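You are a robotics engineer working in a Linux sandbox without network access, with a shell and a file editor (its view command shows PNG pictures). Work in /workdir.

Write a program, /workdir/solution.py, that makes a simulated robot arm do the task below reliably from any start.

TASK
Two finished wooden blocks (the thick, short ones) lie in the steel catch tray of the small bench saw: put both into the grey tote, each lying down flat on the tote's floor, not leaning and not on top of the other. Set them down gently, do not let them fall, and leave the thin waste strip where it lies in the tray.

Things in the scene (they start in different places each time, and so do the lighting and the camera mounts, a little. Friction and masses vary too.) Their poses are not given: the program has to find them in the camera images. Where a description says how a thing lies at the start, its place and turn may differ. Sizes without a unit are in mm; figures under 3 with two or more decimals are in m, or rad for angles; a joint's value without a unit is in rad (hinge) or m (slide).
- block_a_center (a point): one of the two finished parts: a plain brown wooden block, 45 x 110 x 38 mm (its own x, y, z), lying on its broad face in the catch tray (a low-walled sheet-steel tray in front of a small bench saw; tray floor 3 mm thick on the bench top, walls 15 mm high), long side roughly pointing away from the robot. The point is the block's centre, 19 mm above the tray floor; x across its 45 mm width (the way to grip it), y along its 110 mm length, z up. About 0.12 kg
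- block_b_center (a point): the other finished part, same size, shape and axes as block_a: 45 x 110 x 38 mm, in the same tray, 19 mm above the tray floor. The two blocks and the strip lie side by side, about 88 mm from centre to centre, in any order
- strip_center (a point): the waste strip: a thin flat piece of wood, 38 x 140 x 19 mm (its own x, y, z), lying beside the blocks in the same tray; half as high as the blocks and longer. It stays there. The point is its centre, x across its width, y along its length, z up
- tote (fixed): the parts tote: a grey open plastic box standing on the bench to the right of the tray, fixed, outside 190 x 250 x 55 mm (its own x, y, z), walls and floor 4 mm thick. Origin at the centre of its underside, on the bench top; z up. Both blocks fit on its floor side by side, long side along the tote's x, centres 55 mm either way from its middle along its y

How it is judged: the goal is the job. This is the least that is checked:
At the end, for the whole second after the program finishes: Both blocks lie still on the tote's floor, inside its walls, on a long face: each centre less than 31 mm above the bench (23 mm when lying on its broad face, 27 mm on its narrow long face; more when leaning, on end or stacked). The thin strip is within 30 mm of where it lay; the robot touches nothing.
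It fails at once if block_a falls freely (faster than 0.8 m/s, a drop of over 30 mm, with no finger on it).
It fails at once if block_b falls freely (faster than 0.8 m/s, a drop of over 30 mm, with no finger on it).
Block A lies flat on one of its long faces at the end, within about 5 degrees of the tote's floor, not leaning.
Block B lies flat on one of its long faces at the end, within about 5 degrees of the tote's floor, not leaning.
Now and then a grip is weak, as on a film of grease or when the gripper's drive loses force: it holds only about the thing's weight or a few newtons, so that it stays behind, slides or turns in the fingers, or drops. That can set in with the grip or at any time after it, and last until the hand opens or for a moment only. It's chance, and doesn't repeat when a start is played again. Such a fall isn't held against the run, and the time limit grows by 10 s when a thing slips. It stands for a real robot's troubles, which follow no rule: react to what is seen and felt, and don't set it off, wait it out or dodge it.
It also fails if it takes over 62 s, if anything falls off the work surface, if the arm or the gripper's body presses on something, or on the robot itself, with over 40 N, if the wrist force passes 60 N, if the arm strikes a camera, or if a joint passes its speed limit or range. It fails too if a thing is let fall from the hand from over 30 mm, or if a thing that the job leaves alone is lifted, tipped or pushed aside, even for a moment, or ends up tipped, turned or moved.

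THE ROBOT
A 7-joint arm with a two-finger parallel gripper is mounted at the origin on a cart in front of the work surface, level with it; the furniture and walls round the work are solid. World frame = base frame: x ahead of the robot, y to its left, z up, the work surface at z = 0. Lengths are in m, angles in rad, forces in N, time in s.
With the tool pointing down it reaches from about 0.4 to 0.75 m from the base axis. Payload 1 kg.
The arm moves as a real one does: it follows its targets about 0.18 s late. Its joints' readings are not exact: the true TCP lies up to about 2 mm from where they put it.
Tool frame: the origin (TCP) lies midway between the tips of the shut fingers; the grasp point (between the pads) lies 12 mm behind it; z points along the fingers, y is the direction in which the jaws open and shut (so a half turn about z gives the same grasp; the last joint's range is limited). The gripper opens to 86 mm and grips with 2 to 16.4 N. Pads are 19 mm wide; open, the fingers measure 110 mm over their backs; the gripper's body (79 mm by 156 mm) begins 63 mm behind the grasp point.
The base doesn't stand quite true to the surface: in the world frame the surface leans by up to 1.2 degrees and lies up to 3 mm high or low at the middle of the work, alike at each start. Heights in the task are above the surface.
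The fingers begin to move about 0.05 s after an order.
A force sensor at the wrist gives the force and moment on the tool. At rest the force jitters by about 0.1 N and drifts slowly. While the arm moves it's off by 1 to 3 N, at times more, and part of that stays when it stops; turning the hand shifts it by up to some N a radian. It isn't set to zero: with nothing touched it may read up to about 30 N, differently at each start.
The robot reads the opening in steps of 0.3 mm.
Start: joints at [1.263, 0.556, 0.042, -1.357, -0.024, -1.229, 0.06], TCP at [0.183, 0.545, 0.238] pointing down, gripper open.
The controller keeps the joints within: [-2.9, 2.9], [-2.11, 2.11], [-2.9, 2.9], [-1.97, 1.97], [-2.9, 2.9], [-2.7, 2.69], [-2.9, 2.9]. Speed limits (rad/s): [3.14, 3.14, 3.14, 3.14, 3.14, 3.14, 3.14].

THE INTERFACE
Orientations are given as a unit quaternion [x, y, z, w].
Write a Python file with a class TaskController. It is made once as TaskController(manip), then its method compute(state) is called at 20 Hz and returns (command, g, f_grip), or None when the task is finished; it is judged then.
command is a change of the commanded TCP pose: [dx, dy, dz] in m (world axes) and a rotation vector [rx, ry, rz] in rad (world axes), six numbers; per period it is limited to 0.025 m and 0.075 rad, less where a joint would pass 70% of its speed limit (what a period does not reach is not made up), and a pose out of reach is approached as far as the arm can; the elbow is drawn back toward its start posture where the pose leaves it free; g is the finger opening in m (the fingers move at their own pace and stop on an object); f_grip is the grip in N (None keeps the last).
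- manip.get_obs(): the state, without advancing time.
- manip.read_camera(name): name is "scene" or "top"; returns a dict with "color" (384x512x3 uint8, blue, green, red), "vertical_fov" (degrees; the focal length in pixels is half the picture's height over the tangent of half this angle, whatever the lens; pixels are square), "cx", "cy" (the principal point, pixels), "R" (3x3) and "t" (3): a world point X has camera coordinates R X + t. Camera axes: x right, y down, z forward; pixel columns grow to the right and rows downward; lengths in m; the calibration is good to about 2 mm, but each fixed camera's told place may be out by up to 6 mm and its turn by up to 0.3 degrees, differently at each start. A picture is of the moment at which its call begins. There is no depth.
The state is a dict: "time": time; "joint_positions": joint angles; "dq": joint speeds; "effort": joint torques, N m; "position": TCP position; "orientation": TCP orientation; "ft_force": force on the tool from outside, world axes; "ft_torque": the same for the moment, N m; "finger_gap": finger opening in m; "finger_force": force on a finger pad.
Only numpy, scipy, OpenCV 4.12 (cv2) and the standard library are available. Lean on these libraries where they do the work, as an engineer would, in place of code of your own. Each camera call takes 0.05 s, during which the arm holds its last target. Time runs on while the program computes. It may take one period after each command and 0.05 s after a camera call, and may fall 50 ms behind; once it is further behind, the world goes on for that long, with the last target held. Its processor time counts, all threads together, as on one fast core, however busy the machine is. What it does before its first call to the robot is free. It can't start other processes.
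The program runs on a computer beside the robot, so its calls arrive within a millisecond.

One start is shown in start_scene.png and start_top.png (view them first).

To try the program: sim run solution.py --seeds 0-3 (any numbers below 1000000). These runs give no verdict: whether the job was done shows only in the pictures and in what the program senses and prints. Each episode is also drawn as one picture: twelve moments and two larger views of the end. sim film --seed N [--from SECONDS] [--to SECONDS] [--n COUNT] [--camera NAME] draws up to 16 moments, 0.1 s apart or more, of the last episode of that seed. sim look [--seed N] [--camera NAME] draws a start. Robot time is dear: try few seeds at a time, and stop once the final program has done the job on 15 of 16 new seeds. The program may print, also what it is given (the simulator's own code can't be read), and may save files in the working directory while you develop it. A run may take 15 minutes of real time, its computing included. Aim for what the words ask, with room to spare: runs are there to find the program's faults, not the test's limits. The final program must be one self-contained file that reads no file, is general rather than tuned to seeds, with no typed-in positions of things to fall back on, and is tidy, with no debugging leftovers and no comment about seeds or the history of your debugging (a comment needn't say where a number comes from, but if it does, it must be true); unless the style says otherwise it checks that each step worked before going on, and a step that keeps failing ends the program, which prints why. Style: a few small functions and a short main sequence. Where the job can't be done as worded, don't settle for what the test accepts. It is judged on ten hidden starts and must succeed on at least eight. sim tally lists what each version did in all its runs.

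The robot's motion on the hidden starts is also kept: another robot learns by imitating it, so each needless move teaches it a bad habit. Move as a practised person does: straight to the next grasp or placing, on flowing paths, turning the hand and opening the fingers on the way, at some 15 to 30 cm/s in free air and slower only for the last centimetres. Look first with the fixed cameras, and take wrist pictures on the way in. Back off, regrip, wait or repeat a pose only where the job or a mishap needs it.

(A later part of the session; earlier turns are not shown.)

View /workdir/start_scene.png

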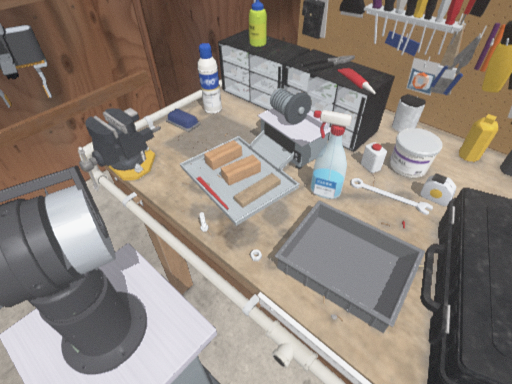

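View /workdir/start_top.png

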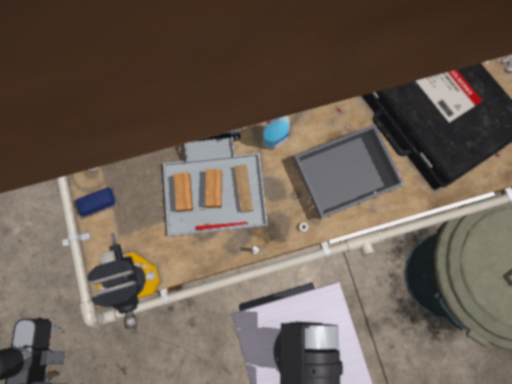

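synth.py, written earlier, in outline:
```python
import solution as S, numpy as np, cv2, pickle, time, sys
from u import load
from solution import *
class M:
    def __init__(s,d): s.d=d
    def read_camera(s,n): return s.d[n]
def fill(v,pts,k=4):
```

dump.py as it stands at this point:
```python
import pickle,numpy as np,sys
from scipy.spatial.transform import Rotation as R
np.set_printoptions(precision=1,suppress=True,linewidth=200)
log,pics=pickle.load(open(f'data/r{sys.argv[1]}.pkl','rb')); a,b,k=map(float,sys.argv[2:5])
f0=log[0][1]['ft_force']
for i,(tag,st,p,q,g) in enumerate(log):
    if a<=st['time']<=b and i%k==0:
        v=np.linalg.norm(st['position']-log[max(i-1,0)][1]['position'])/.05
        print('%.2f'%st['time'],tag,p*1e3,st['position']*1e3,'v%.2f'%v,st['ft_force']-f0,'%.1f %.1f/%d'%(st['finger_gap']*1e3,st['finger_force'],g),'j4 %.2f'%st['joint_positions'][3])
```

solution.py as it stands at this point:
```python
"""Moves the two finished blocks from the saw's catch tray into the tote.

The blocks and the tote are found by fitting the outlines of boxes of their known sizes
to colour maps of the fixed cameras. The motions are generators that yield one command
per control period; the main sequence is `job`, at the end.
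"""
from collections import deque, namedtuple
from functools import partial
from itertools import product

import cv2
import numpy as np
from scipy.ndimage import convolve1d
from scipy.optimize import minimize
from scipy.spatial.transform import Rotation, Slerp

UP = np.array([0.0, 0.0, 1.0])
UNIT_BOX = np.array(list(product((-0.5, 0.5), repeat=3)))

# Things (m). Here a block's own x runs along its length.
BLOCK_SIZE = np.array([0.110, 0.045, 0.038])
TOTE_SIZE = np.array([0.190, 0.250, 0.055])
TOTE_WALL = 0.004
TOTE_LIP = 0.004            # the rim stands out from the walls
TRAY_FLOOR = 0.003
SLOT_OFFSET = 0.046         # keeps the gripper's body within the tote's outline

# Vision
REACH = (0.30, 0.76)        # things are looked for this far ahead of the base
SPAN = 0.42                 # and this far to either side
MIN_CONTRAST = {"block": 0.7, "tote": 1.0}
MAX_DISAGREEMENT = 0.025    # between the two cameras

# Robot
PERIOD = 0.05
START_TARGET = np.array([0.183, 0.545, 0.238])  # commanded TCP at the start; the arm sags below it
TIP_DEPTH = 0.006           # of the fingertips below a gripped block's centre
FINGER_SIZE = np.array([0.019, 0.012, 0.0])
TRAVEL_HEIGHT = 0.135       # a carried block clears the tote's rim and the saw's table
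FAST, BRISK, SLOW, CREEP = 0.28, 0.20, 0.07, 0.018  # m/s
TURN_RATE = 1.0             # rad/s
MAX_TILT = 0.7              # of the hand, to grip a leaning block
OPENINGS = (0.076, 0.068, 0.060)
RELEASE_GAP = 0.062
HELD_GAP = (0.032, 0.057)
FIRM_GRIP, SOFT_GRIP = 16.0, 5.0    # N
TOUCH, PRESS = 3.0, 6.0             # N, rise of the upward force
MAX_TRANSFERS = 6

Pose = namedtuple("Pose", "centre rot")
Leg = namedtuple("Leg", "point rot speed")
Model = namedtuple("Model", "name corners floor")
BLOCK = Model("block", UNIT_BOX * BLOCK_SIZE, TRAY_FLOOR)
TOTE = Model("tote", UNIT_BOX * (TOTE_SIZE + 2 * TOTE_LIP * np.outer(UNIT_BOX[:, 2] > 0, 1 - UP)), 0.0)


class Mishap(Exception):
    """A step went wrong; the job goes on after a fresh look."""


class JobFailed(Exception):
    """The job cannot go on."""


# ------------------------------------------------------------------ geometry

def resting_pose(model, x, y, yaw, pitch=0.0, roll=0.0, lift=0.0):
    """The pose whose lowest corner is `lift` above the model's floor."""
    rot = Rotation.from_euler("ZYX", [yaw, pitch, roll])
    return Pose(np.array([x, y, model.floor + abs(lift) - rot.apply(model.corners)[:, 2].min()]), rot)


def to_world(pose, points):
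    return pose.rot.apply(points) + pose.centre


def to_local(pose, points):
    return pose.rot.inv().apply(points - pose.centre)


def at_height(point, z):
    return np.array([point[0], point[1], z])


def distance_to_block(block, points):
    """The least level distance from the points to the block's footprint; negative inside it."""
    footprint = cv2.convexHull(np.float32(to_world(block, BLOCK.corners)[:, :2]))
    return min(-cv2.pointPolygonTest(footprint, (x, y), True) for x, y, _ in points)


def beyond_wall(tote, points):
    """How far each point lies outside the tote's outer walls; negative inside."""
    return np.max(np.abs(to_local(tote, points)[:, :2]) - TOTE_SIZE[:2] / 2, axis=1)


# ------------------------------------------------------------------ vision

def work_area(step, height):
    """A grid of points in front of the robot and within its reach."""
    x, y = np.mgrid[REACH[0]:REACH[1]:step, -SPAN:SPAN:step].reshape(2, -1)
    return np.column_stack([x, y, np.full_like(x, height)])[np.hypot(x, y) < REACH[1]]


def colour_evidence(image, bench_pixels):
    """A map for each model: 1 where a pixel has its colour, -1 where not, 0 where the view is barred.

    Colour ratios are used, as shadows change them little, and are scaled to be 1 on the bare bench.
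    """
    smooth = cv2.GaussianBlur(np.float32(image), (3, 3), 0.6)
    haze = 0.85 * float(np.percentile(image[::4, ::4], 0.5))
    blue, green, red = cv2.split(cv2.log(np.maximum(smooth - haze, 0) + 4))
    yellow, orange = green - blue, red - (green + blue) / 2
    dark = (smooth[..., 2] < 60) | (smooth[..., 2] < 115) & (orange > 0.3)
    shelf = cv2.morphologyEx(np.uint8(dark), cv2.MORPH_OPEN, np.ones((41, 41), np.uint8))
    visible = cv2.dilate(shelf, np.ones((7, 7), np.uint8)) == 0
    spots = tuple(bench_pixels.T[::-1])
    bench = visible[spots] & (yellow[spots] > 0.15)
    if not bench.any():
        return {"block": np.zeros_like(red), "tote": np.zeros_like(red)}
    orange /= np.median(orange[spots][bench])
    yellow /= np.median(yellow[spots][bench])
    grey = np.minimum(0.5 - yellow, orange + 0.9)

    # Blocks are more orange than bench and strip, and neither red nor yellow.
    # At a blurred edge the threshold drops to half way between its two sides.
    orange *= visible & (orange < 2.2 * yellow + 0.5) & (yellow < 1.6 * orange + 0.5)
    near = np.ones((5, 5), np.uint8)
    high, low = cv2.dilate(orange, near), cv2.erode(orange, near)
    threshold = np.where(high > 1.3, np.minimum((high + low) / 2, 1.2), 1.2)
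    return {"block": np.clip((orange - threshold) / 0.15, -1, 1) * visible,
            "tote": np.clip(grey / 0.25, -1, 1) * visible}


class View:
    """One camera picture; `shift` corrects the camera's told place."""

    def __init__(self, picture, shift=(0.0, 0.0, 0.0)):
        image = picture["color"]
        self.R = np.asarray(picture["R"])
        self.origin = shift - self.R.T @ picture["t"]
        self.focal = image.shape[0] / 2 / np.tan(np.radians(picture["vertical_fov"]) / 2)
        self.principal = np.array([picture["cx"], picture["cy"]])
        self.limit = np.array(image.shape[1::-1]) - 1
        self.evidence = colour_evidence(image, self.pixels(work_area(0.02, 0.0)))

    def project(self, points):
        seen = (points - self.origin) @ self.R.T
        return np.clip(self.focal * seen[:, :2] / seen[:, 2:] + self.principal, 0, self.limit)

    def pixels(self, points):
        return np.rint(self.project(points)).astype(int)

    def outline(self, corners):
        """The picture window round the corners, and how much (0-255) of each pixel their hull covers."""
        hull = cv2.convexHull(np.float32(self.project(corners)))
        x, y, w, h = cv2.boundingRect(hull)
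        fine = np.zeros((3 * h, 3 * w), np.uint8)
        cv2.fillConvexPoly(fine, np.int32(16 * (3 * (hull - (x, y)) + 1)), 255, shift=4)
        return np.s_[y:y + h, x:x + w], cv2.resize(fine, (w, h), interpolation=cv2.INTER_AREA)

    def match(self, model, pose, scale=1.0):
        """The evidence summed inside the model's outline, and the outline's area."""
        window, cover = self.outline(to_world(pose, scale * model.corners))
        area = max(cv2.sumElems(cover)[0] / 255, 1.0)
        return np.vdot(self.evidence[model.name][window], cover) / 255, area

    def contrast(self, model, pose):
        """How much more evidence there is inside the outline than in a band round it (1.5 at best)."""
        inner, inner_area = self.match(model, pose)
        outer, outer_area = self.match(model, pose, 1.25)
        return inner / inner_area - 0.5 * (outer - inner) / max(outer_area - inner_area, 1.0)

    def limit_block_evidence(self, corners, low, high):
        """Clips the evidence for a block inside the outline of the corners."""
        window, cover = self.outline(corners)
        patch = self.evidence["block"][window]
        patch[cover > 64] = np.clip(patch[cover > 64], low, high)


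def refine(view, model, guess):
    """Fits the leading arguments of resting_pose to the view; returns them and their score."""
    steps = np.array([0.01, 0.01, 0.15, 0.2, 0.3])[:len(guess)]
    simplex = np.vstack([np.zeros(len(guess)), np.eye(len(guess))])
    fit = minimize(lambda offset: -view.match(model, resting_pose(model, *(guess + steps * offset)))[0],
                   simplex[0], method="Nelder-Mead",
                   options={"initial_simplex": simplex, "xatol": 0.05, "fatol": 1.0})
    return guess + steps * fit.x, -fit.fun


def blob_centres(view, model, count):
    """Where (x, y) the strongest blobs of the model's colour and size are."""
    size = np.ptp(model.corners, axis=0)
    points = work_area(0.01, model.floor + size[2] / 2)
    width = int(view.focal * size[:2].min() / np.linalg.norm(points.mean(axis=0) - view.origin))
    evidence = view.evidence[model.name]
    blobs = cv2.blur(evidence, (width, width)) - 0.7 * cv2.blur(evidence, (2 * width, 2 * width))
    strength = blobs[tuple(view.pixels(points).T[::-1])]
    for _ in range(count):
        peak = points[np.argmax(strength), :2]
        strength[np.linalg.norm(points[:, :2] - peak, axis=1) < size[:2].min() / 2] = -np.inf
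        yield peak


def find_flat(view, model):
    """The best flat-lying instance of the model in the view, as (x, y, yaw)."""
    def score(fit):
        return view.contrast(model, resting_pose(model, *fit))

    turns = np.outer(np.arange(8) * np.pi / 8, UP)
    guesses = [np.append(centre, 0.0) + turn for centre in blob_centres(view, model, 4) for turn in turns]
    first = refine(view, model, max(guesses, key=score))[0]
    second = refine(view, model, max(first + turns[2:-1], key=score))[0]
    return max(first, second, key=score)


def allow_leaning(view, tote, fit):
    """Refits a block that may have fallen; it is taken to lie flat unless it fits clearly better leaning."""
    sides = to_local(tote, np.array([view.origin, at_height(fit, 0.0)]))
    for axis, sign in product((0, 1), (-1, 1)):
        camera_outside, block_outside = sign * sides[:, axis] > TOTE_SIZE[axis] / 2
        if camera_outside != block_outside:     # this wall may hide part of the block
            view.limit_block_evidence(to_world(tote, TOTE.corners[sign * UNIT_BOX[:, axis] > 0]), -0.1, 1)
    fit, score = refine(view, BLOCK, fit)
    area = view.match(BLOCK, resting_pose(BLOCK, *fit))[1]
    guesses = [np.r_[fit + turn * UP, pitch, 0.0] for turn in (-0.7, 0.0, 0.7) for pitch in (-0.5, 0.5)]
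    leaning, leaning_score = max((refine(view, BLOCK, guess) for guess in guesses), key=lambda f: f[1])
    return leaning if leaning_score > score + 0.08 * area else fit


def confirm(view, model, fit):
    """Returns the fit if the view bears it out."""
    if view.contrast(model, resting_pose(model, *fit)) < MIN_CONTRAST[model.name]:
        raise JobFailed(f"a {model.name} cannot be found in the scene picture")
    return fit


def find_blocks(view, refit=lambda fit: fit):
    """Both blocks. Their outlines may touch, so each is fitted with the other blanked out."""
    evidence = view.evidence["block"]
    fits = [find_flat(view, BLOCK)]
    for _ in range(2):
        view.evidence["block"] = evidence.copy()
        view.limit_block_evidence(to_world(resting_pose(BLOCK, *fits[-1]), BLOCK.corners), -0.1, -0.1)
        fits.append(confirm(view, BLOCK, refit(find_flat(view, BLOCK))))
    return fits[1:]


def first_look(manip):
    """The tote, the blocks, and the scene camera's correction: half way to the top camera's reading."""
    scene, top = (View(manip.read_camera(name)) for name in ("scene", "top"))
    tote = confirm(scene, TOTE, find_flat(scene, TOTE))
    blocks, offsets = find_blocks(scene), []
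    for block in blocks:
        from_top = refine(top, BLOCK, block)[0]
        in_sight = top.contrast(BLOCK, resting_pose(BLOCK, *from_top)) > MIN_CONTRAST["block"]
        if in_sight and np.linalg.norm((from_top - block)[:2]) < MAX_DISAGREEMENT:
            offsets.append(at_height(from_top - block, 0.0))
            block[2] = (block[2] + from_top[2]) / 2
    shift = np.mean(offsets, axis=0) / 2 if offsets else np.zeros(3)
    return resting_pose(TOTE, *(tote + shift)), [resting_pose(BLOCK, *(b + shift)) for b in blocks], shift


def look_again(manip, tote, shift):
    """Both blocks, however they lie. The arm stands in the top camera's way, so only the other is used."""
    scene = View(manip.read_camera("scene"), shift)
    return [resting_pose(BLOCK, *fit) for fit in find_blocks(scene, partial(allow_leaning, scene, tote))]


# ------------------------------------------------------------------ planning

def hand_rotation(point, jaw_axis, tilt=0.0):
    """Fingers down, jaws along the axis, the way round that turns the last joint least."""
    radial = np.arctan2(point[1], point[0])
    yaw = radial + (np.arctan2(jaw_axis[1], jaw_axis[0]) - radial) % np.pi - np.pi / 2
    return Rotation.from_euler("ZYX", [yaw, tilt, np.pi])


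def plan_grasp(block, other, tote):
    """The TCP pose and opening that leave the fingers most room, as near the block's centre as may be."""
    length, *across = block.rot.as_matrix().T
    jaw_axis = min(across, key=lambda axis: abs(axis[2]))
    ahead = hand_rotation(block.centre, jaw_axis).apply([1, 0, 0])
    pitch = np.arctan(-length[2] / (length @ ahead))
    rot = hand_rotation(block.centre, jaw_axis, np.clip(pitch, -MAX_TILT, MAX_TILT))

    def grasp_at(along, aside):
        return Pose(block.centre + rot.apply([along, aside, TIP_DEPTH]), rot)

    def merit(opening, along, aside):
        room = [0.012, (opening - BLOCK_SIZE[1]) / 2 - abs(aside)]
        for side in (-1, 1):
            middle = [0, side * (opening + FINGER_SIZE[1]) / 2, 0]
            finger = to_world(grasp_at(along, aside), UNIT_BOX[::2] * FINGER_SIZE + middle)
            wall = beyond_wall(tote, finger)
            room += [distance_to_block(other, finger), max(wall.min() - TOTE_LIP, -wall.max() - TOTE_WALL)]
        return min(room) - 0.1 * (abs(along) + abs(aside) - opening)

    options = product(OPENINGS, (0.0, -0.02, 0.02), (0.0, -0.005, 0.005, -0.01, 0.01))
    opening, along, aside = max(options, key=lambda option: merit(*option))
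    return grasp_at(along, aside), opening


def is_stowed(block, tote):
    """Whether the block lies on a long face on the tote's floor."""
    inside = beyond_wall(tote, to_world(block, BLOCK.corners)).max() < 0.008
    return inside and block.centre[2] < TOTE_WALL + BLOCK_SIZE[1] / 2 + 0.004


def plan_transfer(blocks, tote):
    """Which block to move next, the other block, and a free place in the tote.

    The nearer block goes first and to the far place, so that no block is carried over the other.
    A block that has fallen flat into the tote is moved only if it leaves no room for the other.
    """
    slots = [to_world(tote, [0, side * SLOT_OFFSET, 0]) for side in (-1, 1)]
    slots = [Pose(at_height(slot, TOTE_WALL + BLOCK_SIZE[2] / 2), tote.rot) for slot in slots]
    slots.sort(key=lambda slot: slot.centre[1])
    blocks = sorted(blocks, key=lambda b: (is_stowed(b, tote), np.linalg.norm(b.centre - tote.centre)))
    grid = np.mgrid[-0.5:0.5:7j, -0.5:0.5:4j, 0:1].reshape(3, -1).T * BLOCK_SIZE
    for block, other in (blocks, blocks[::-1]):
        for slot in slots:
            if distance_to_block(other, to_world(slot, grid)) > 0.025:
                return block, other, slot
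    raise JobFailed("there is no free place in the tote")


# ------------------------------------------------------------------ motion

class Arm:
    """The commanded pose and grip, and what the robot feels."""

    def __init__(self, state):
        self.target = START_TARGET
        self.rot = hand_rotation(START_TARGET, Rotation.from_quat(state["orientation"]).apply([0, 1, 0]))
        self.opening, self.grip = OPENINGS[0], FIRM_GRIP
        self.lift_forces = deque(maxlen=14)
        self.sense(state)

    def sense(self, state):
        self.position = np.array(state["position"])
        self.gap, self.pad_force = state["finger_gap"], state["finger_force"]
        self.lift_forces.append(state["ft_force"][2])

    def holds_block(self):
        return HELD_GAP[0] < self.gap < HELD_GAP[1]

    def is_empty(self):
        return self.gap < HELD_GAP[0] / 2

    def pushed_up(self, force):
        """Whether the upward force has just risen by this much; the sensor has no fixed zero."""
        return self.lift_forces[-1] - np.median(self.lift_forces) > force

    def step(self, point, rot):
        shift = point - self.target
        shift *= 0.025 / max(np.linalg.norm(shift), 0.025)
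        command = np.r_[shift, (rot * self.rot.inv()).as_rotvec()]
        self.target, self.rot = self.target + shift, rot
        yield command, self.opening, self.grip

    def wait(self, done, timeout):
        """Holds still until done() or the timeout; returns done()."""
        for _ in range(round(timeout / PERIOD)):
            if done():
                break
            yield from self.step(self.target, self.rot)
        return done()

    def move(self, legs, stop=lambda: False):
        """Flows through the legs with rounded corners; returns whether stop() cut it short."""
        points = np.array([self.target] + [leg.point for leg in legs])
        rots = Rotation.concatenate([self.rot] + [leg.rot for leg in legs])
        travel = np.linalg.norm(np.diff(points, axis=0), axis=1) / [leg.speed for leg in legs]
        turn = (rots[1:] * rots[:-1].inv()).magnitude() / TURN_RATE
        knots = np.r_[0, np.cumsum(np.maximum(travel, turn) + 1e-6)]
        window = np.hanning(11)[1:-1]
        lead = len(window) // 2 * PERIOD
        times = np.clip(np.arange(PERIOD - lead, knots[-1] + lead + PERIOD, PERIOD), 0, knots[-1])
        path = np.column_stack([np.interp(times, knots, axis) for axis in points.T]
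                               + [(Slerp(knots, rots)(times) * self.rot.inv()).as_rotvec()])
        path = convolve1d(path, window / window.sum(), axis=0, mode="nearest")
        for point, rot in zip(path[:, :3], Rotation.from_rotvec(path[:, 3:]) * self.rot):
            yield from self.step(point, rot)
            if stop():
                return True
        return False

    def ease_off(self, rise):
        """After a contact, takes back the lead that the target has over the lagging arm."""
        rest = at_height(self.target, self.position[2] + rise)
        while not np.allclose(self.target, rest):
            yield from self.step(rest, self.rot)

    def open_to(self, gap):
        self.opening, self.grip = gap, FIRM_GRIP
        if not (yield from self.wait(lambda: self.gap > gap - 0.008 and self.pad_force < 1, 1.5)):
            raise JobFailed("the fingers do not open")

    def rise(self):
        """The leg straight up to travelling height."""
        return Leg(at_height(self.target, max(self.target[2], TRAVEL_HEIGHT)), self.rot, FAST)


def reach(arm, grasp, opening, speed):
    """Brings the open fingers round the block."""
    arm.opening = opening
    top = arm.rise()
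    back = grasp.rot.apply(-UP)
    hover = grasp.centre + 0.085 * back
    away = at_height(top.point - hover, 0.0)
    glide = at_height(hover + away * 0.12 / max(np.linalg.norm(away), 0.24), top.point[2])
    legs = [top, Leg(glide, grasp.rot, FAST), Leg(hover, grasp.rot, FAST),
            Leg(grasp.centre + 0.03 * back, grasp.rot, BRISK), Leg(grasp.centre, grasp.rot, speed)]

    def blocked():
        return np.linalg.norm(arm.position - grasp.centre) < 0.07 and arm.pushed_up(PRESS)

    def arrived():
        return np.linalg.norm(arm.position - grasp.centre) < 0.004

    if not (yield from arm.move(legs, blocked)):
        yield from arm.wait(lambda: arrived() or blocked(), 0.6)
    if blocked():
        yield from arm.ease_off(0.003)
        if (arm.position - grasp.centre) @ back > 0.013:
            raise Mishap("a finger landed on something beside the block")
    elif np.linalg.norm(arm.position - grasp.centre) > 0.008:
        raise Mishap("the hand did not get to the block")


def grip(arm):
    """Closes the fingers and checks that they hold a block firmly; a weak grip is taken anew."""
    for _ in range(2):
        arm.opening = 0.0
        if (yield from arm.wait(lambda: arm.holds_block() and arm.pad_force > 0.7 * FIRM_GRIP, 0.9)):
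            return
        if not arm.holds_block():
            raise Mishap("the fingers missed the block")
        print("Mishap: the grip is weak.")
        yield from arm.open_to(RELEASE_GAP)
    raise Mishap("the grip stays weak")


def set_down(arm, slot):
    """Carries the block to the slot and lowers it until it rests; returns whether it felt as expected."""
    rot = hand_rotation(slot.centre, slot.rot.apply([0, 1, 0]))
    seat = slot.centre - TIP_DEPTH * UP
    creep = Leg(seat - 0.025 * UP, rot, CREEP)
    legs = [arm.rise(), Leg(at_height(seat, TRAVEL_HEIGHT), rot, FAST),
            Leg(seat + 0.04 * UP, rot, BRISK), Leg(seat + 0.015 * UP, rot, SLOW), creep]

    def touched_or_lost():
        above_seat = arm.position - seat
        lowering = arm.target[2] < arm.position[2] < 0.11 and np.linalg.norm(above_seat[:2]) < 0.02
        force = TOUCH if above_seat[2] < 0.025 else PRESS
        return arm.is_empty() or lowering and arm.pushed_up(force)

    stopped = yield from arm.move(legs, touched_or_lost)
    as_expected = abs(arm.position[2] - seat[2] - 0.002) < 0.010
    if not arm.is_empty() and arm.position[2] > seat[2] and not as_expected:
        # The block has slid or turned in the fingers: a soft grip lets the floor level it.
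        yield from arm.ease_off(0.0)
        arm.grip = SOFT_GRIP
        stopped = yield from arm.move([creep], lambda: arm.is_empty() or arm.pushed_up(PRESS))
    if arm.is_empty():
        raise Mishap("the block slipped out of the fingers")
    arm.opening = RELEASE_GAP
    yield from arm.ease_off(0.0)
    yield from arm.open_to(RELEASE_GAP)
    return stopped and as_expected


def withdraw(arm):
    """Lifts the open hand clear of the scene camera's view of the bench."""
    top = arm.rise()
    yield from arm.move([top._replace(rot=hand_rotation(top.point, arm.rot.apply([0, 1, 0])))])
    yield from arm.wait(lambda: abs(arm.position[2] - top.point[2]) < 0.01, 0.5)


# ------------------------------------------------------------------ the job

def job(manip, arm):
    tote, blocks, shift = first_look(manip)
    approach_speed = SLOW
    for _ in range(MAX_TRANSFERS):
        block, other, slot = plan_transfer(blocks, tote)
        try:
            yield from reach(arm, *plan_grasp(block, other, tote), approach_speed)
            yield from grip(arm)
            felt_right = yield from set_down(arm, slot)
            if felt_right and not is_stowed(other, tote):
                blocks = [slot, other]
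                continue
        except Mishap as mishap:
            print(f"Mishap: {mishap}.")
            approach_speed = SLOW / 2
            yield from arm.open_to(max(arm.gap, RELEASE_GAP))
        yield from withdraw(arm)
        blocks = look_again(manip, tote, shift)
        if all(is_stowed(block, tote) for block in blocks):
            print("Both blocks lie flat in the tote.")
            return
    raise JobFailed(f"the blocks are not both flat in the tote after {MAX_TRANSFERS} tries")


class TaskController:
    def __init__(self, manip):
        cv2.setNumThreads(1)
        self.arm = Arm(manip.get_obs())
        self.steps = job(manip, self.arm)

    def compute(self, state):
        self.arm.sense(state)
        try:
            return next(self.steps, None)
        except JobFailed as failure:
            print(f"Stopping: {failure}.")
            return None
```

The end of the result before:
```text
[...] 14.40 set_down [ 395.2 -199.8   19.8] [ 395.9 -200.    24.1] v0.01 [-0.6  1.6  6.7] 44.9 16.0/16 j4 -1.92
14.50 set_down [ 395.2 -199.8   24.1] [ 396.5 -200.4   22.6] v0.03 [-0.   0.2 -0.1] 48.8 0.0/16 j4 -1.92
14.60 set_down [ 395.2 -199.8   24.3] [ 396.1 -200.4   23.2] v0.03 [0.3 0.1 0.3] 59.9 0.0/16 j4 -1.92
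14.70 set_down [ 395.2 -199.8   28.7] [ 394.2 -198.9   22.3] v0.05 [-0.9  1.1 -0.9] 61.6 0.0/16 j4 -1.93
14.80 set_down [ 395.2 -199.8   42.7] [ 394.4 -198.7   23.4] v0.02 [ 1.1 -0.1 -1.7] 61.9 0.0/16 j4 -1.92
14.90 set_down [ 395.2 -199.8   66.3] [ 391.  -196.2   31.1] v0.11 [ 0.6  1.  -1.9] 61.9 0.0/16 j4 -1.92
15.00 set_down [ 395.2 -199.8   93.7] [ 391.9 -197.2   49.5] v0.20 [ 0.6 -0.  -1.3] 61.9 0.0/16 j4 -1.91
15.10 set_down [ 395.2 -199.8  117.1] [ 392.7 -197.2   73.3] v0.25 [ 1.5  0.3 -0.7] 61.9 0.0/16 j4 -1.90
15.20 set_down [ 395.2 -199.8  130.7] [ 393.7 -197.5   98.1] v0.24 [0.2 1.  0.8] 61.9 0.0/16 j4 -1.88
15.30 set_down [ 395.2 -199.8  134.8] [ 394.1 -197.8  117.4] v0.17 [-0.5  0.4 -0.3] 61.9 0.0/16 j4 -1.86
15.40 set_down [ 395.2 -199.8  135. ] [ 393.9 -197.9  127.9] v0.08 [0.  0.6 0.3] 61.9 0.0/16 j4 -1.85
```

```bash
cd /workdir; sim run dev.py --seeds 20-27 | grep -vE "reach done|grip done|drawn"; python3 - <<'E'
from synth import *
for i in (2,7,8):
    d=load(i); s,t=View(d['scene']),View(d['top'])
    for f in find_blocks(s): print(i,f,(refine(t,BLOCK,f)[0]-f)*[1e3,1e3,57])
    tote,bl,sh=first_look(M(d)); print([(q.centre,q.rot.as_euler('ZYX')) for q in look_again(M(d),tote,sh)])
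E
```

```text
seed 20: ran (17.43 s, 0.28 s of it while the program computed)
  peaks (forces smoothed over 0.04 s; joint_speed as a share of its limit): {'wrist_N': 8.82, 'joint_speed': 0.22}
  printed:
    0.00 reach [0.4214 0.1488 0.016 ] [0.1  0.   3.14] 0.076
    7.36 set_down done True [ 0.4355 -0.3237  0.0226] gap 55.9
    7.36 reach [0.4146 0.2369 0.016 ] [0.21 0.   3.14] 0.076
    15.06 set_down done True [ 0.4215 -0.2328  0.0226] gap 55.9
      look [([0.002, -0.051, -0.006], [-2.99, 0.0, 0.0]), ([0.004, 0.042, -0.005], [0.15, 0.0, 0.0])]
    Both blocks lie flat in the tote.
    log 322838
seed 21: ran (16.42 s, 0.32 s of it while the program computed)
  peaks (forces smoothed over 0.04 s; joint_speed as a share of its limit): {'wrist_N': 8.35, 'joint_speed': 0.2}
  printed:
    0.00 reach [0.4796 0.0398 0.016 ] [0.01 0.   3.14] 0.076
    7.38 set_down done True [ 0.5151 -0.2571  0.0195] gap 55.9
    7.38 reach [0.4952 0.1286 0.016 ] [0.01 0.   3.14] 0.076
    14.03 set_down done True [ 0.5252 -0.1658  0.0196] gap 55.9
      look [([0.002, 0.05, -0.005], [-0.09, 0.0, 0.0]), ([0.003, -0.043, -0.005], [-0.09, 0.0, 0.0])]
    Both blocks lie flat in the tote.
    log 323887
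seed 22: ran (16.28 s, 0.23 s of it while the program computed)
  peaks (forces smoothed over 0.04 s; joint_speed as a share of its limit): {'wrist_N': 5.5, 'joint_speed': 0.27}
  printed:
    0.00 reach [ 0.4668 -0.0337  0.016 ] [-0.23  0.    3.14] 0.076
    7.42 set_down done True [ 0.3988 -0.3077  0.0203] gap 56.2
    7.42 reach [0.4825 0.054  0.016 ] [-0.    0.    3.14] 0.076
    13.92 set_down done True [ 0.3896 -0.2166  0.0206] gap 56.5
      look [([0.002, -0.046, -0.006], [0.09, 0.0, 0.0]), ([0.001, 0.045, -0.005], [0.05, 0.0, 0.0])]
    Both blocks lie flat in the tote.
    log 314723
seed 23: ran (16.54 s, 0.29 s of it while the program computed)
  peaks (forces smoothed over 0.04 s; joint_speed as a share of its limit): {'wrist_N': 5.5, 'joint_speed': 0.21}
  printed:
    0.00 reach [0.4801 0.101  0.016 ] [-0.24  0.    3.14] 0.076
    7.09 set_down done True [ 0.5096 -0.2005  0.0207] gap 55.9
    7.09 reach [0.5174 0.2673 0.016 ] [-0.24  0.    3.14] 0.076
    14.14 set_down done True [ 0.5177 -0.1084  0.0217] gap 55.9
      look [([0.002, -0.048, -0.006], [3.06, 0.0, 0.0]), ([0.004, 0.045, -0.005], [3.08, 0.0, 0.0])]
    Both blocks lie flat in the tote.
    log 327934
seed 24: ran (19.87 s, 0.33 s of it while the program computed)
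  peaks (forces smoothed over 0.04 s; joint_speed as a share of its limit): {'wrist_N': 8.06, 'joint_speed': 0.4}
  printed:
    0.00 reach [0.4439 0.07   0.016 ] [-0.07  0.    3.14] 0.068
    7.17 set_down done True [ 0.5031 -0.2419  0.0198] gap 56.2
    7.17 reach [0.4633 0.1526 0.016 ] [0.   0.   3.14] 0.076
    Mishap: the block slipped out of the fingers.
      look [([-0.085, 0.343, -0.006], [-3.05, 0.0, 0.0]), ([0.004, -0.04, -0.005], [3.04, 0.0, 0.0])]
    11.87 reach [0.4594 0.1543 0.016 ] [0.09 0.   3.14] 0.076
    17.54 set_down done True [ 0.513  -0.1504  0.0195] gap 56.8
      look [([0.004, 0.051, -0.005], [-0.14, 0.0, 0.0]), ([0.004, -0.04, -0.005], [3.06, 0.0, 0.0])]
    Both blocks lie flat in the tote.
    log 321910
seed 25: ran (16.24 s, 0.29 s of it while the program computed)
  peaks (forces smoothed over 0.04 s; joint_speed as a share of its limit): {'wrist_N': 5.52, 'joint_speed': 0.22}
  printed:
    0.00 reach [0.4232 0.0428 0.016 ] [0.11 0.   3.14] 0.076
    7.22 set_down done True [ 0.4858 -0.2563  0.0198] gap 55.9
    7.22 reach [0.4105 0.1288 0.016 ] [0.2  0.   3.14] 0.076
    13.82 set_down done True [ 0.4782 -0.1648  0.0206] gap 55.9
      look [([0.003, 0.044, -0.006], [-3.04, 0.0, 0.0]), ([0.001, -0.048, -0.006], [0.1, 0.0, 0.0])]
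    Both blocks lie flat in the tote.
    log 325089
seed 26: ran (16.67 s, 0.32 s of it while the program computed)
  peaks (forces smoothed over 0.04 s; joint_speed as a share of its limit): {'wrist_N': 3.38, 'joint_speed': 0.21}
  printed:
    0.00 reach [0.4362 0.0659 0.016 ] [0.15 0.   3.14] 0.076
    7.17 set_down done True [ 0.5465 -0.2043  0.0197] gap 55.9
    7.17 reach [0.4041 0.2331 0.016 ] [0.15 0.   3.14] 0.076
    14.28 set_down done True [ 0.5549 -0.1127  0.0211] gap 56.2
      look [([-0.0, 0.041, -0.006], [-0.07, 0.0, 0.0]), ([-0.001, -0.049, -0.006], [3.05, 0.0, 0.0])]
    Both blocks lie flat in the tote.
    log 307017
seed 27: ran (16.77 s, 0.32 s of it while the program computed)
  peaks (forces smoothed over 0.04 s; joint_speed as a share of its limit): {'wrist_N': 6.45, 'joint_speed': 0.2}
  printed:
    0.00 reach [0.467  0.0569 0.016 ] [-0.02  0.    3.14] 0.076
    7.32 set_down done True [ 0.5671 -0.2196  0.019 ] gap 56.2
    7.32 reach [0.4595 0.234  0.016 ] [-0.04  0.    3.14] 0.076
    14.42 set_down done True [ 0.5755 -0.1281  0.0214] gap 56.2
      look [([0.001, -0.043, -0.006], [-0.09, 0.0, 0.0]), ([0.001, 0.048, -0.006], [-0.1, 0.0, 0.0])]
    Both blocks lie flat in the tote.
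    log 324695
8 run
2 [0.456 0.026 2.858] [ 8.248 -3.223 -0.528]
2 [ 0.474  0.113 -0.375] [10.25  -2.883 -1.521]
[(array([0.462, 0.025, 0.022]), array([2.871, 0.   , 0.   ])), (array([0.481, 0.109, 0.022]), array([-0.415,  0.   ,  0.   ]))]
7 [0.466 0.14  3.046] [ 9.094  1.236 -2.306]
7 [0.491 0.219 6.024] [9.783 7.676 4.011]
[(array([0.472, 0.142, 0.022]), array([-0.046,  0.   ,  0.   ])), (array([0.496, 0.222, 0.022]), array([-0.275,  0.   ,  0.   ]))]
8 [0.442 0.202 2.984] [-1.071  0.472 -0.844]
8 [0.435 0.113 3.019] [-5.511  1.398 -1.007]
[(array([0.433, 0.114, 0.022]), array([3.008, 0.   , 0.   ])), (array([0.442, 0.203, 0.022]), array([2.962, 0.   , 0.   ]))]
```

```bash
cd /workdir; python3 dump.py 321910 10 12.6 1; python3 - <<'E'
from synth import *
T=[]
for k in (307017,324695,327934,323887):
    log,pics=pickle.load(open(f'data/r{k}.pkl','rb'))
    row=[]
    for n,p in pics[:2]:
        v=View(p); im=cv2.resize(p['color'],None,fx=2,fy=2,interpolation=cv2.INTER_CUBIC)
        for tag,st,_,_,_ in log[40::2]:
            if st['finger_gap']<.05:
                R=Rotation.from_quat(st['orientation']); e=R.apply([[.055,0,.013],[-.055,0,.013]])+st['position']; e=e[np.argmax(e[:,0])]
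                cv2.circle(im,tuple(np.int32(v.project(e[None])[0]*2)),2,(0,0,255),-1)
        row.append(im[100:560,200:900])
    T.append(np.hstack(row))
cv2.imwrite('pics/z.png',np.vstack(T))
E
sim film --seed 26 --from 11.5 --to 14.2 --n 12
```

View /workdir/pics/z.png

```text
10.02 reach [463.3 152.6  16.3] [464.4 152.2  23.2] v0.06 [ 0.3  0.6 -0.2] 76.1 0.0/16 j4 -1.83
10.07 reach [463.3 152.6  16.1] [464.1 152.4  20.8] v0.05 [ 0.3  0.2 -0.3] 76.1 0.0/16 j4 -1.83
10.12 reach [463.3 152.6  16. ] [464.  152.4  19.1] v0.03 [ 0.6  0.4 -0.1] 76.1 0.0/16 j4 -1.83
10.17 grip [463.3 152.6  16. ] [464.  152.5  18.1] v0.02 [ 0.1  0.6 -0.2] 76.1 0.0/16 j4 -1.83
10.22 grip [463.3 152.6  16. ] [464.  152.6  17.5] v0.01 [-0.   0.3  0.2] 72.1 0.0/16 j4 -1.83
10.27 grip [463.3 152.6  16. ] [464.  152.6  17.2] v0.01 [-0.2  0.5  0. ] 64.8 0.0/16 j4 -1.83
10.32 grip [463.3 152.6  16. ] [464.  152.6  17. ] v0.00 [-0.2  0.3  0. ] 56.2 0.0/16 j4 -1.83
10.37 grip [463.3 152.6  16. ] [464.  152.6  16.9] v0.00 [0.1 0.3 0.1] 47.4 0.0/16 j4 -1.83
10.42 grip [463.3 152.6  16. ] [464.  152.6  16.9] v0.00 [-0.2  0.5  0.5] 45.7 15.6/16 j4 -1.83
10.47 set_down [463.3 152.6  16.3] [464.  152.6  16.9] v0.00 [-0.1  0.3  1. ] 45.7 15.6/16 j4 -1.83
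10.52 set_down [463.3 152.6  17.5] [464.  152.6  16.9] v0.00 [-0.1  0.4  1.1] 45.7 15.6/16 j4 -1.83
10.57 set_down [463.3 152.6  20.6] [464.  152.7  16.9] v0.00 [-0.7  1.5  0.6] 44.9 11.7/16 j4 -1.83
10.62 set_down [463.3 152.6  26.2] [464.  152.7  16.8] v0.00 [0.2 0.4 0.6] 44.9 4.3/16 j4 -1.83
10.67 set_down [463.3 152.6  34.6] [463.5 152.5  16.9] v0.01 [ 0.7  0.7 -0.4] 44.9 3.8/16 j4 -1.83
10.72 set_down [463.3 152.6  45.5] [461.  152.   17.8] v0.05 [-0.   1.  -1.8] 44.9 3.7/16 j4 -1.83
10.77 set_down [463.3 152.6  58.3] [458.3 151.4  22. ] v0.10 [ 0.   0.3 -1.6] 44.9 3.7/16 j4 -1.83
10.82 set_down [463.3 152.6  72. ] [457.5 151.9  29.7] v0.15 [ 0.9  0.1 -1.4] 44.9 3.7/16 j4 -1.83
10.87 set_down [463.3 152.4  85.9] [457.1 153.3  39.5] v0.20 [ 0.5  0.1 -0.2] 36.4 0.0/16 j4 -1.83
10.92 set_down [463.5 151.7  99.1] [457.5 154.5  50.9] v0.23 [ 1.   1.  -0.8] 18.2 0.0/16 j4 -1.82
10.97 set_down [463.8 149.6 111. ] [458.  155.   63.6] v0.25 [ 0.8  1.4 -0.4] 6.2 0.0/16 j4 -1.81
11.02 set_down [463.8 149.6 111. ] [458.7 154.6  76.7] v0.26 [0.5 1.4 0.6] 2.3 0.0/16 j4 -1.80
11.07 set_down [463.8 149.6 111. ] [459.8 154.   89. ] v0.25 [-0.4  1.   1. ] 6.2 0.0/16 j4 -1.80
11.12 set_down [463.8 149.6 111. ] [461.3 153.3  98.3] v0.19 [-0.3  0.2  2.4] 13.3 0.0/16 j4 -1.79
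11.17 set_down [463.8 149.6 111. ] [461.2 152.9 103. ] v0.10 [0.5 0.6 0.9] 21.9 0.0/16 j4 -1.79
11.22 set_down [463.8 149.6 111. ] [460.5 152.2 105.3] v0.05 [-0.3  0.7  0.4] 31.0 0.0/16 j4 -1.78
11.27 set_down [463.8 149.6 111. ] [460.7 151.5 106.7] v0.03 [-0.4  0.3 -0.3] 39.8 0.0/16 j4 -1.78
11.32 set_down [463.8 149.6 111. ] [461.3 150.9 107.8] v0.03 [ 0.1  0.1 -0.2] 48.8 0.0/16 j4 -1.78
11.37 set_down [463.8 149.6 111. ] [461.7 150.6 108.5] v0.02 [ 0.2  0.3 -0. ] 57.1 0.0/16 j4 -1.78
11.42 set_down [463.8 149.6 111.2] [462.1 150.5 109.1] v0.01 [-0.   0.5 -0.2] 60.2 0.0/16 j4 -1.78
11.47 set_down [463.8 149.6 112.4] [462.5 150.4 109.6] v0.01 [-0.2  0.3 -0.1] 61.3 0.0/16 j4 -1.78
11.52 set_down [463.8 149.6 114.9] [462.8 150.2 110.1] v0.01 [0.2 0.4 0.3] 61.9 0.0/16 j4 -1.78
11.57 set_down [463.8 149.6 118.8] [462.9 150.  110.9] v0.02 [ 0.1  0.7 -0.1] 61.9 0.0/16 j4 -1.78
11.62 set_down [463.8 149.6 123.4] [462.9 149.9 112.4] v0.03 [-0.2  0.5 -0.4] 61.9 0.0/16 j4 -1.77
11.67 set_down [463.8 149.6 127.9] [463.  149.8 114.9] v0.05 [ 0.2  0.2 -0.4] 61.9 0.0/16 j4 -1.77
11.72 set_down [463.8 149.6 131.6] [463.3 149.6 118.5] v0.07 [ 0.3  0.6 -0.2] 61.9 0.0/16 j4 -1.77
11.77 set_down [463.8 149.6 133.8] [463.8 149.5 122.6] v0.08 [ 0.1  0.  -0.9] 61.9 0.0/16 j4 -1.76
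11.82 set_down [463.8 149.6 134.8] [464.4 149.4 126.9] v0.09 [ 0.6 -0.2  0.1] 61.9 0.0/16 j4 -1.76
11.87 set_down [463.8 149.6 135. ] [464.7 149.4 130.4] v0.07 [0.8 0.3 0.1] 61.9 0.0/16 j4 -1.76
12.09 reach [463.8 149.6 135. ] [464.3 149.2 135.1] v0.10 [ 0.1  0.4 -0.2] 61.9 0.0/16 j4 -1.75
12.14 reach [463.7 149.7 134.9] [464.2 149.1 135.2] v0.00 [0.2 0.4 0. ] 65.9 0.0/16 j4 -1.75
12.19 reach [463.4 150.  134.5] [464.2 149.1 135.2] v0.00 [ 0.3  0.3 -0.2] 72.1 0.0/16 j4 -1.75
12.24 reach [463.  150.5 132.9] [464.2 149.  135.3] v0.00 [0.3 0.6 0.1] 74.7 0.0/16 j4 -1.75
12.29 reach [462.3 151.1 129.4] [464.3 148.8 135.4] v0.01 [ 0.2  1.  -0.1] 75.5 0.0/16 j4 -1.75
12.34 reach [461.6 151.9 123.6] [464.7 148.5 135.4] v0.01 [-0.7  1.1  0. ] 75.8 0.0/16 j4 -1.75
12.39 reach [460.9 152.7 115.5] [466.3 149.1 135.2] v0.04 [-0.4  0.5  0.3] 75.8 0.0/16 j4 -1.75
12.44 reach [460.3 153.4 105.7] [467.4 151.  133.9] v0.05 [-0.2 -0.2  0.9] 76.1 0.0/16 j4 -1.76
12.49 reach [459.8 153.8  95. ] [466.6 153.2 129.7] v0.10 [0.3 0.4 0.9] 76.1 0.0/16 j4 -1.77
12.54 reach [459.6 154.1  84.2] [465.5 154.6 121.9] v0.16 [ 0.5  0.7 -0.3] 76.1 0.0/16 j4 -1.78
12.59 reach [459.5 154.2  74. ] [464.3 154.8 112.7] v0.19 [-0.5  0.6 -0.1] 76.1 0.0/16 j4 -1.79
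picture: /workdir/pics/part_0_26.png
```

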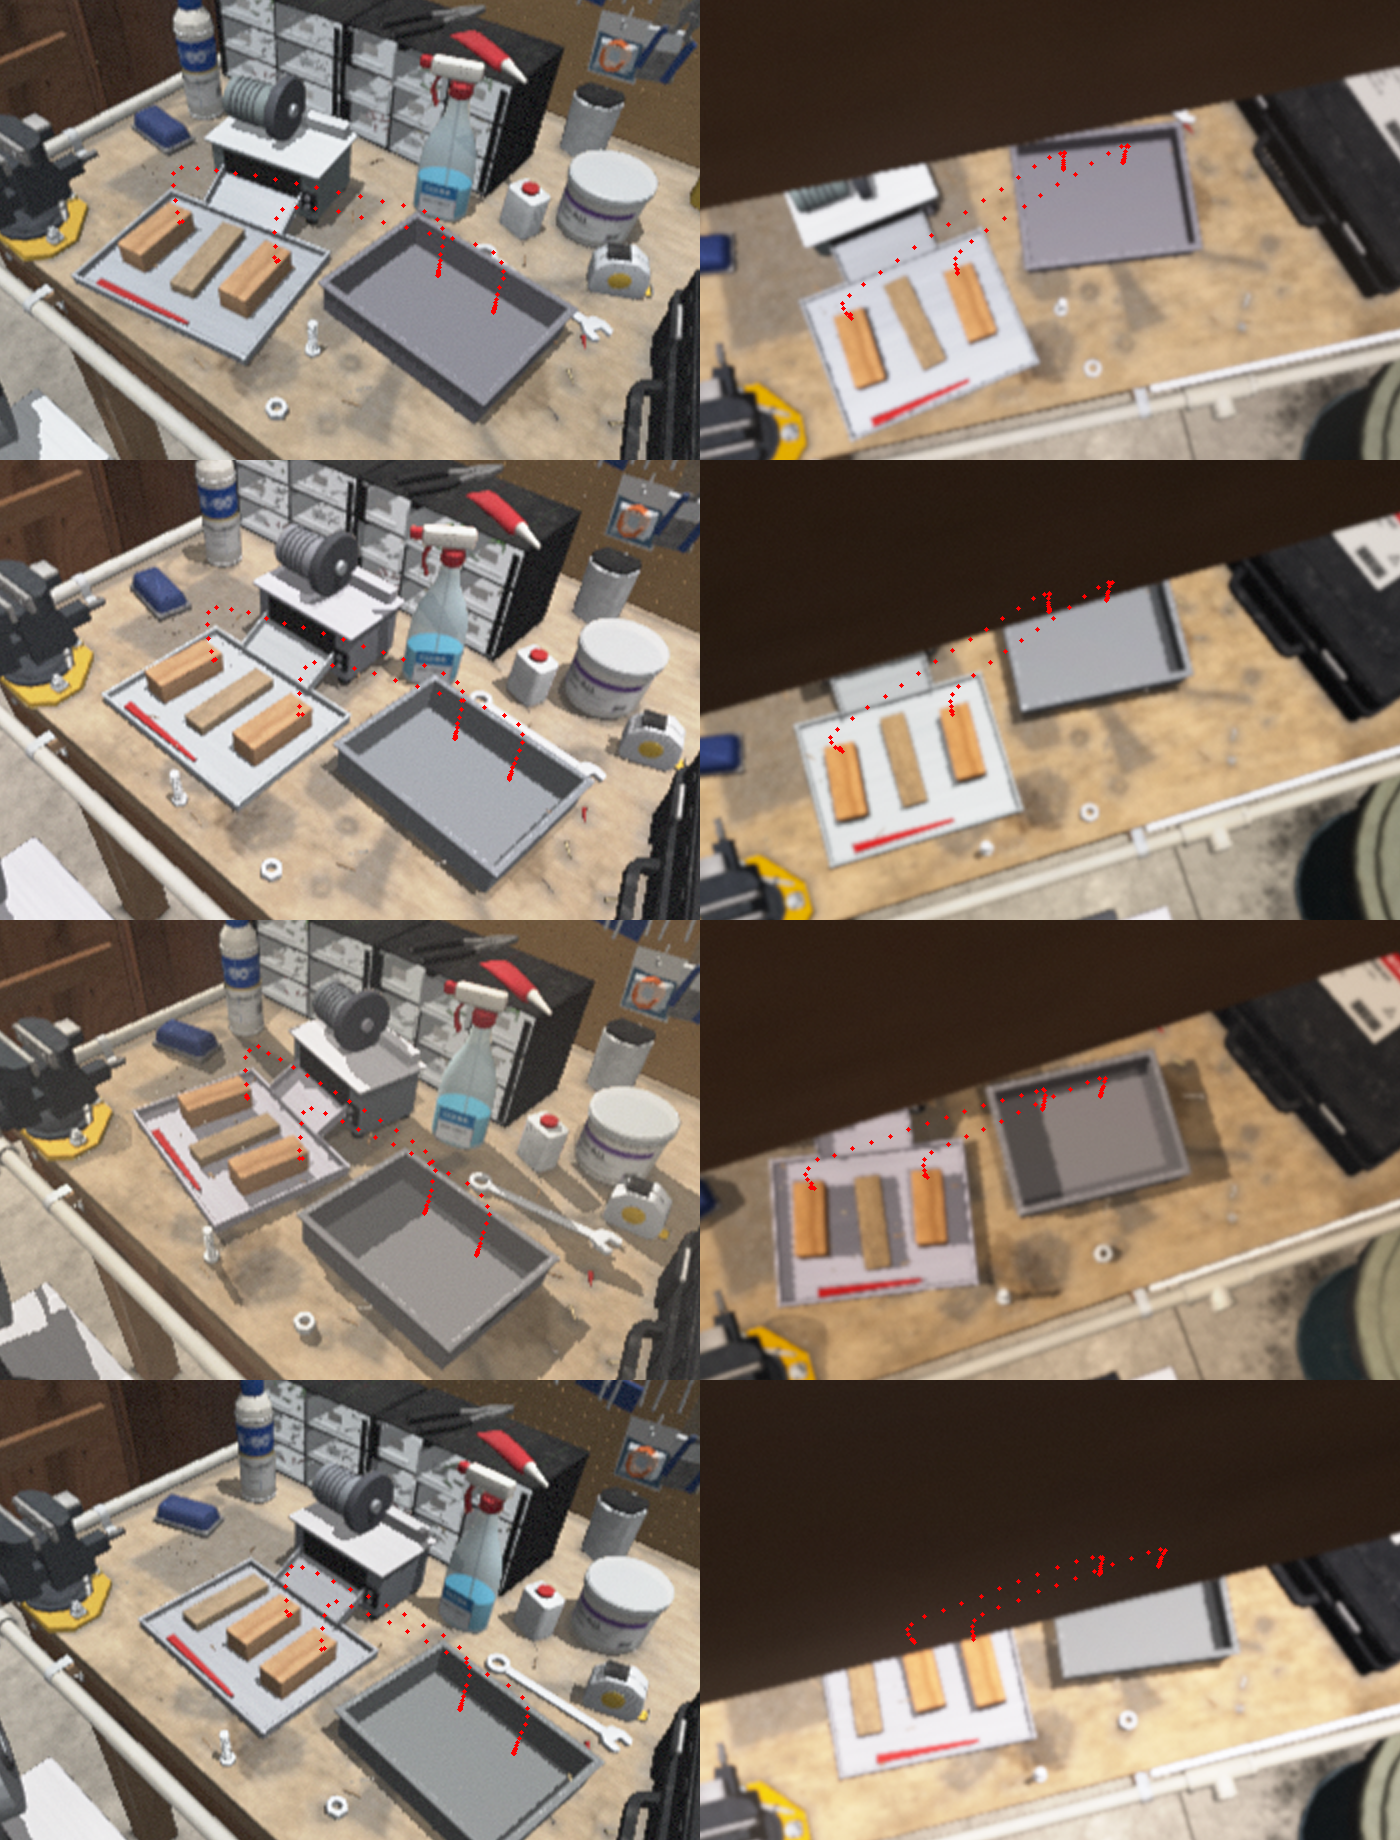

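```bash
cd /workdir; python3 - <<'E'
s=open('solution.py').read()
s=s.replace('''    legs = [arm.rise(), Leg(at_height(seat, TRAVEL_HEIGHT), rot, FAST),
''','''    top, above = arm.rise(), at_height(seat, TRAVEL_HEIGHT)
    way = above - top.point
    bend = top.point + way * [0.3 if way[0] > 0 else 0.75, 0.75, 1]     # forward only once past the saw
    legs = [top, Leg(bend, rot, FAST), Leg(above, rot, FAST),
''')
open('solution.py','w').write(s)
E
cat > inj.py <<'E'

_T2=TaskController; _pt=plan_transfer; _S={}
def plan_transfer(b,t): _S['tote']=t; return _pt(b,t)
class TaskController(_T2):
    n=0
    def compute(s,st):
        c=super().compute(st)
        if c is None: return c
        if s.n==0 and _tag[0]=='set_down' and beyond_wall(_S['tote'],st['position'][None])[0]<DROP: s.n=1; print('%.2f inject'%st['time'],st['position'])
        if 0<s.n<4: s.n+=1; return c[0],.050,c[2]
        return c
E
i=0; for d in 0.13:11 0.09:5 0.065:8; do (cat solution.py wrap.py; echo "DROP=${d%:*}"; cat inj.py) > dev$i.py; sim run dev$i.py --seeds ${d#*:} | grep -vE "reach done|grip done"; i=$((i+1)); done
```

```text
seed 11: ran (21.18 s, 0.38 s of it while the program computed)
  peaks (forces smoothed over 0.04 s; joint_speed as a share of its limit): {'wrist_N': 5.24, 'joint_speed': 0.21}
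  printed:
    0.00 reach [0.4302 0.0624 0.016 ] [0.12 0.   3.14] 0.068
    4.61 inject [0.42970248 0.03308479 0.12702343]
    Mishap: the block slipped out of the fingers.
      look [([-0.114, 0.364, -0.006], [-3.03, 0.0, 0.0]), ([-0.097, 0.189, -0.006], [-3.06, 0.0, 0.0])]
    5.91 reach [ 0.4243 -0.0293  0.016 ] [0.08 0.   3.14] 0.068
    11.51 set_down done True [ 0.497  -0.273   0.0215] gap 55.9
    11.51 reach [0.4256 0.1467 0.016 ] [0.11 0.   3.14] 0.076
    18.81 set_down done True [ 0.5067 -0.1815  0.0208] gap 56.2
      look [([0.004, 0.044, -0.006], [3.01, 0.0, 0.0]), ([0.007, -0.047, -0.006], [-0.09, 0.0, 0.0])]
    Both blocks lie flat in the tote.
    log 311068
seed 11 drawn, picture: /workdir/pics/film_24_11.png
1 run
seed 5: ran (22.73 s, 0.33 s of it while the program computed)
  peaks (forces smoothed over 0.04 s; joint_speed as a share of its limit): {'wrist_N': 6.26, 'joint_speed': 0.4}
  printed:
    0.00 reach [0.4978 0.0665 0.016 ] [0.01 0.   3.14] 0.076
    5.10 inject [ 0.47272877 -0.05759645  0.1344292 ]
    Mishap: the block slipped out of the fingers.
      look [([-0.015, -0.2, -0.006], [-0.7, 0.0, 0.0]), ([0.01, -0.501, -0.005], [-2.95, 0.0, 0.0])]
    6.40 reach [ 0.4677 -0.058   0.016 ] [-0.7   0.    3.14] 0.076
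    12.36 set_down done True [ 0.4228 -0.2999  0.0226] gap 55.9
    12.36 reach [0.4813 0.2437 0.016 ] [0.19 0.   3.14] 0.076
    20.36 set_down done True [ 0.4341 -0.209   0.0225] gap 56.2
      look [([-0.004, 0.045, -0.006], [3.02, 0.0, 0.0]), ([-0.004, -0.047, -0.006], [2.98, 0.0, 0.0])]
    Both blocks lie flat in the tote.
    log 316955
seed 5 drawn, picture: /workdir/pics/film_25_5.png
1 run
seed 8: ran (22.77 s, 0.42 s of it while the program computed)
  peaks (forces smoothed over 0.04 s; joint_speed as a share of its limit): {'wrist_N': 4.1, 'joint_speed': 0.23}
  printed:
    0.00 reach [0.4331 0.1131 0.016 ] [-0.13  0.    3.14] 0.076
    5.17 inject [ 0.44218131 -0.09686917  0.13579544]
    Mishap: the block slipped out of the fingers.
      look [([-0.035, 0.208, -0.006], [-2.93, 0.0, 0.0]), ([-0.071, 0.476, -0.006], [-0.14, 0.0, 0.0])]
    6.47 reach [ 0.4698 -0.0666  0.016 ] [0.21 0.   3.14] 0.076
    12.48 set_down done True [ 0.4954 -0.3221  0.0227] gap 57.1
    12.48 reach [0.4432 0.202  0.016 ] [-0.14  0.    3.14] 0.076
    20.38 set_down done True [ 0.4991 -0.23    0.0223] gap 56.2
      look [([0.008, -0.046, -0.006], [-0.0, 0.0, 0.0]), ([0.002, 0.045, -0.006], [3.06, 0.0, 0.0])]
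    Both blocks lie flat in the tote.
    log 327417
seed 8 drawn, picture: /workdir/pics/film_26_8.png
1 run
```

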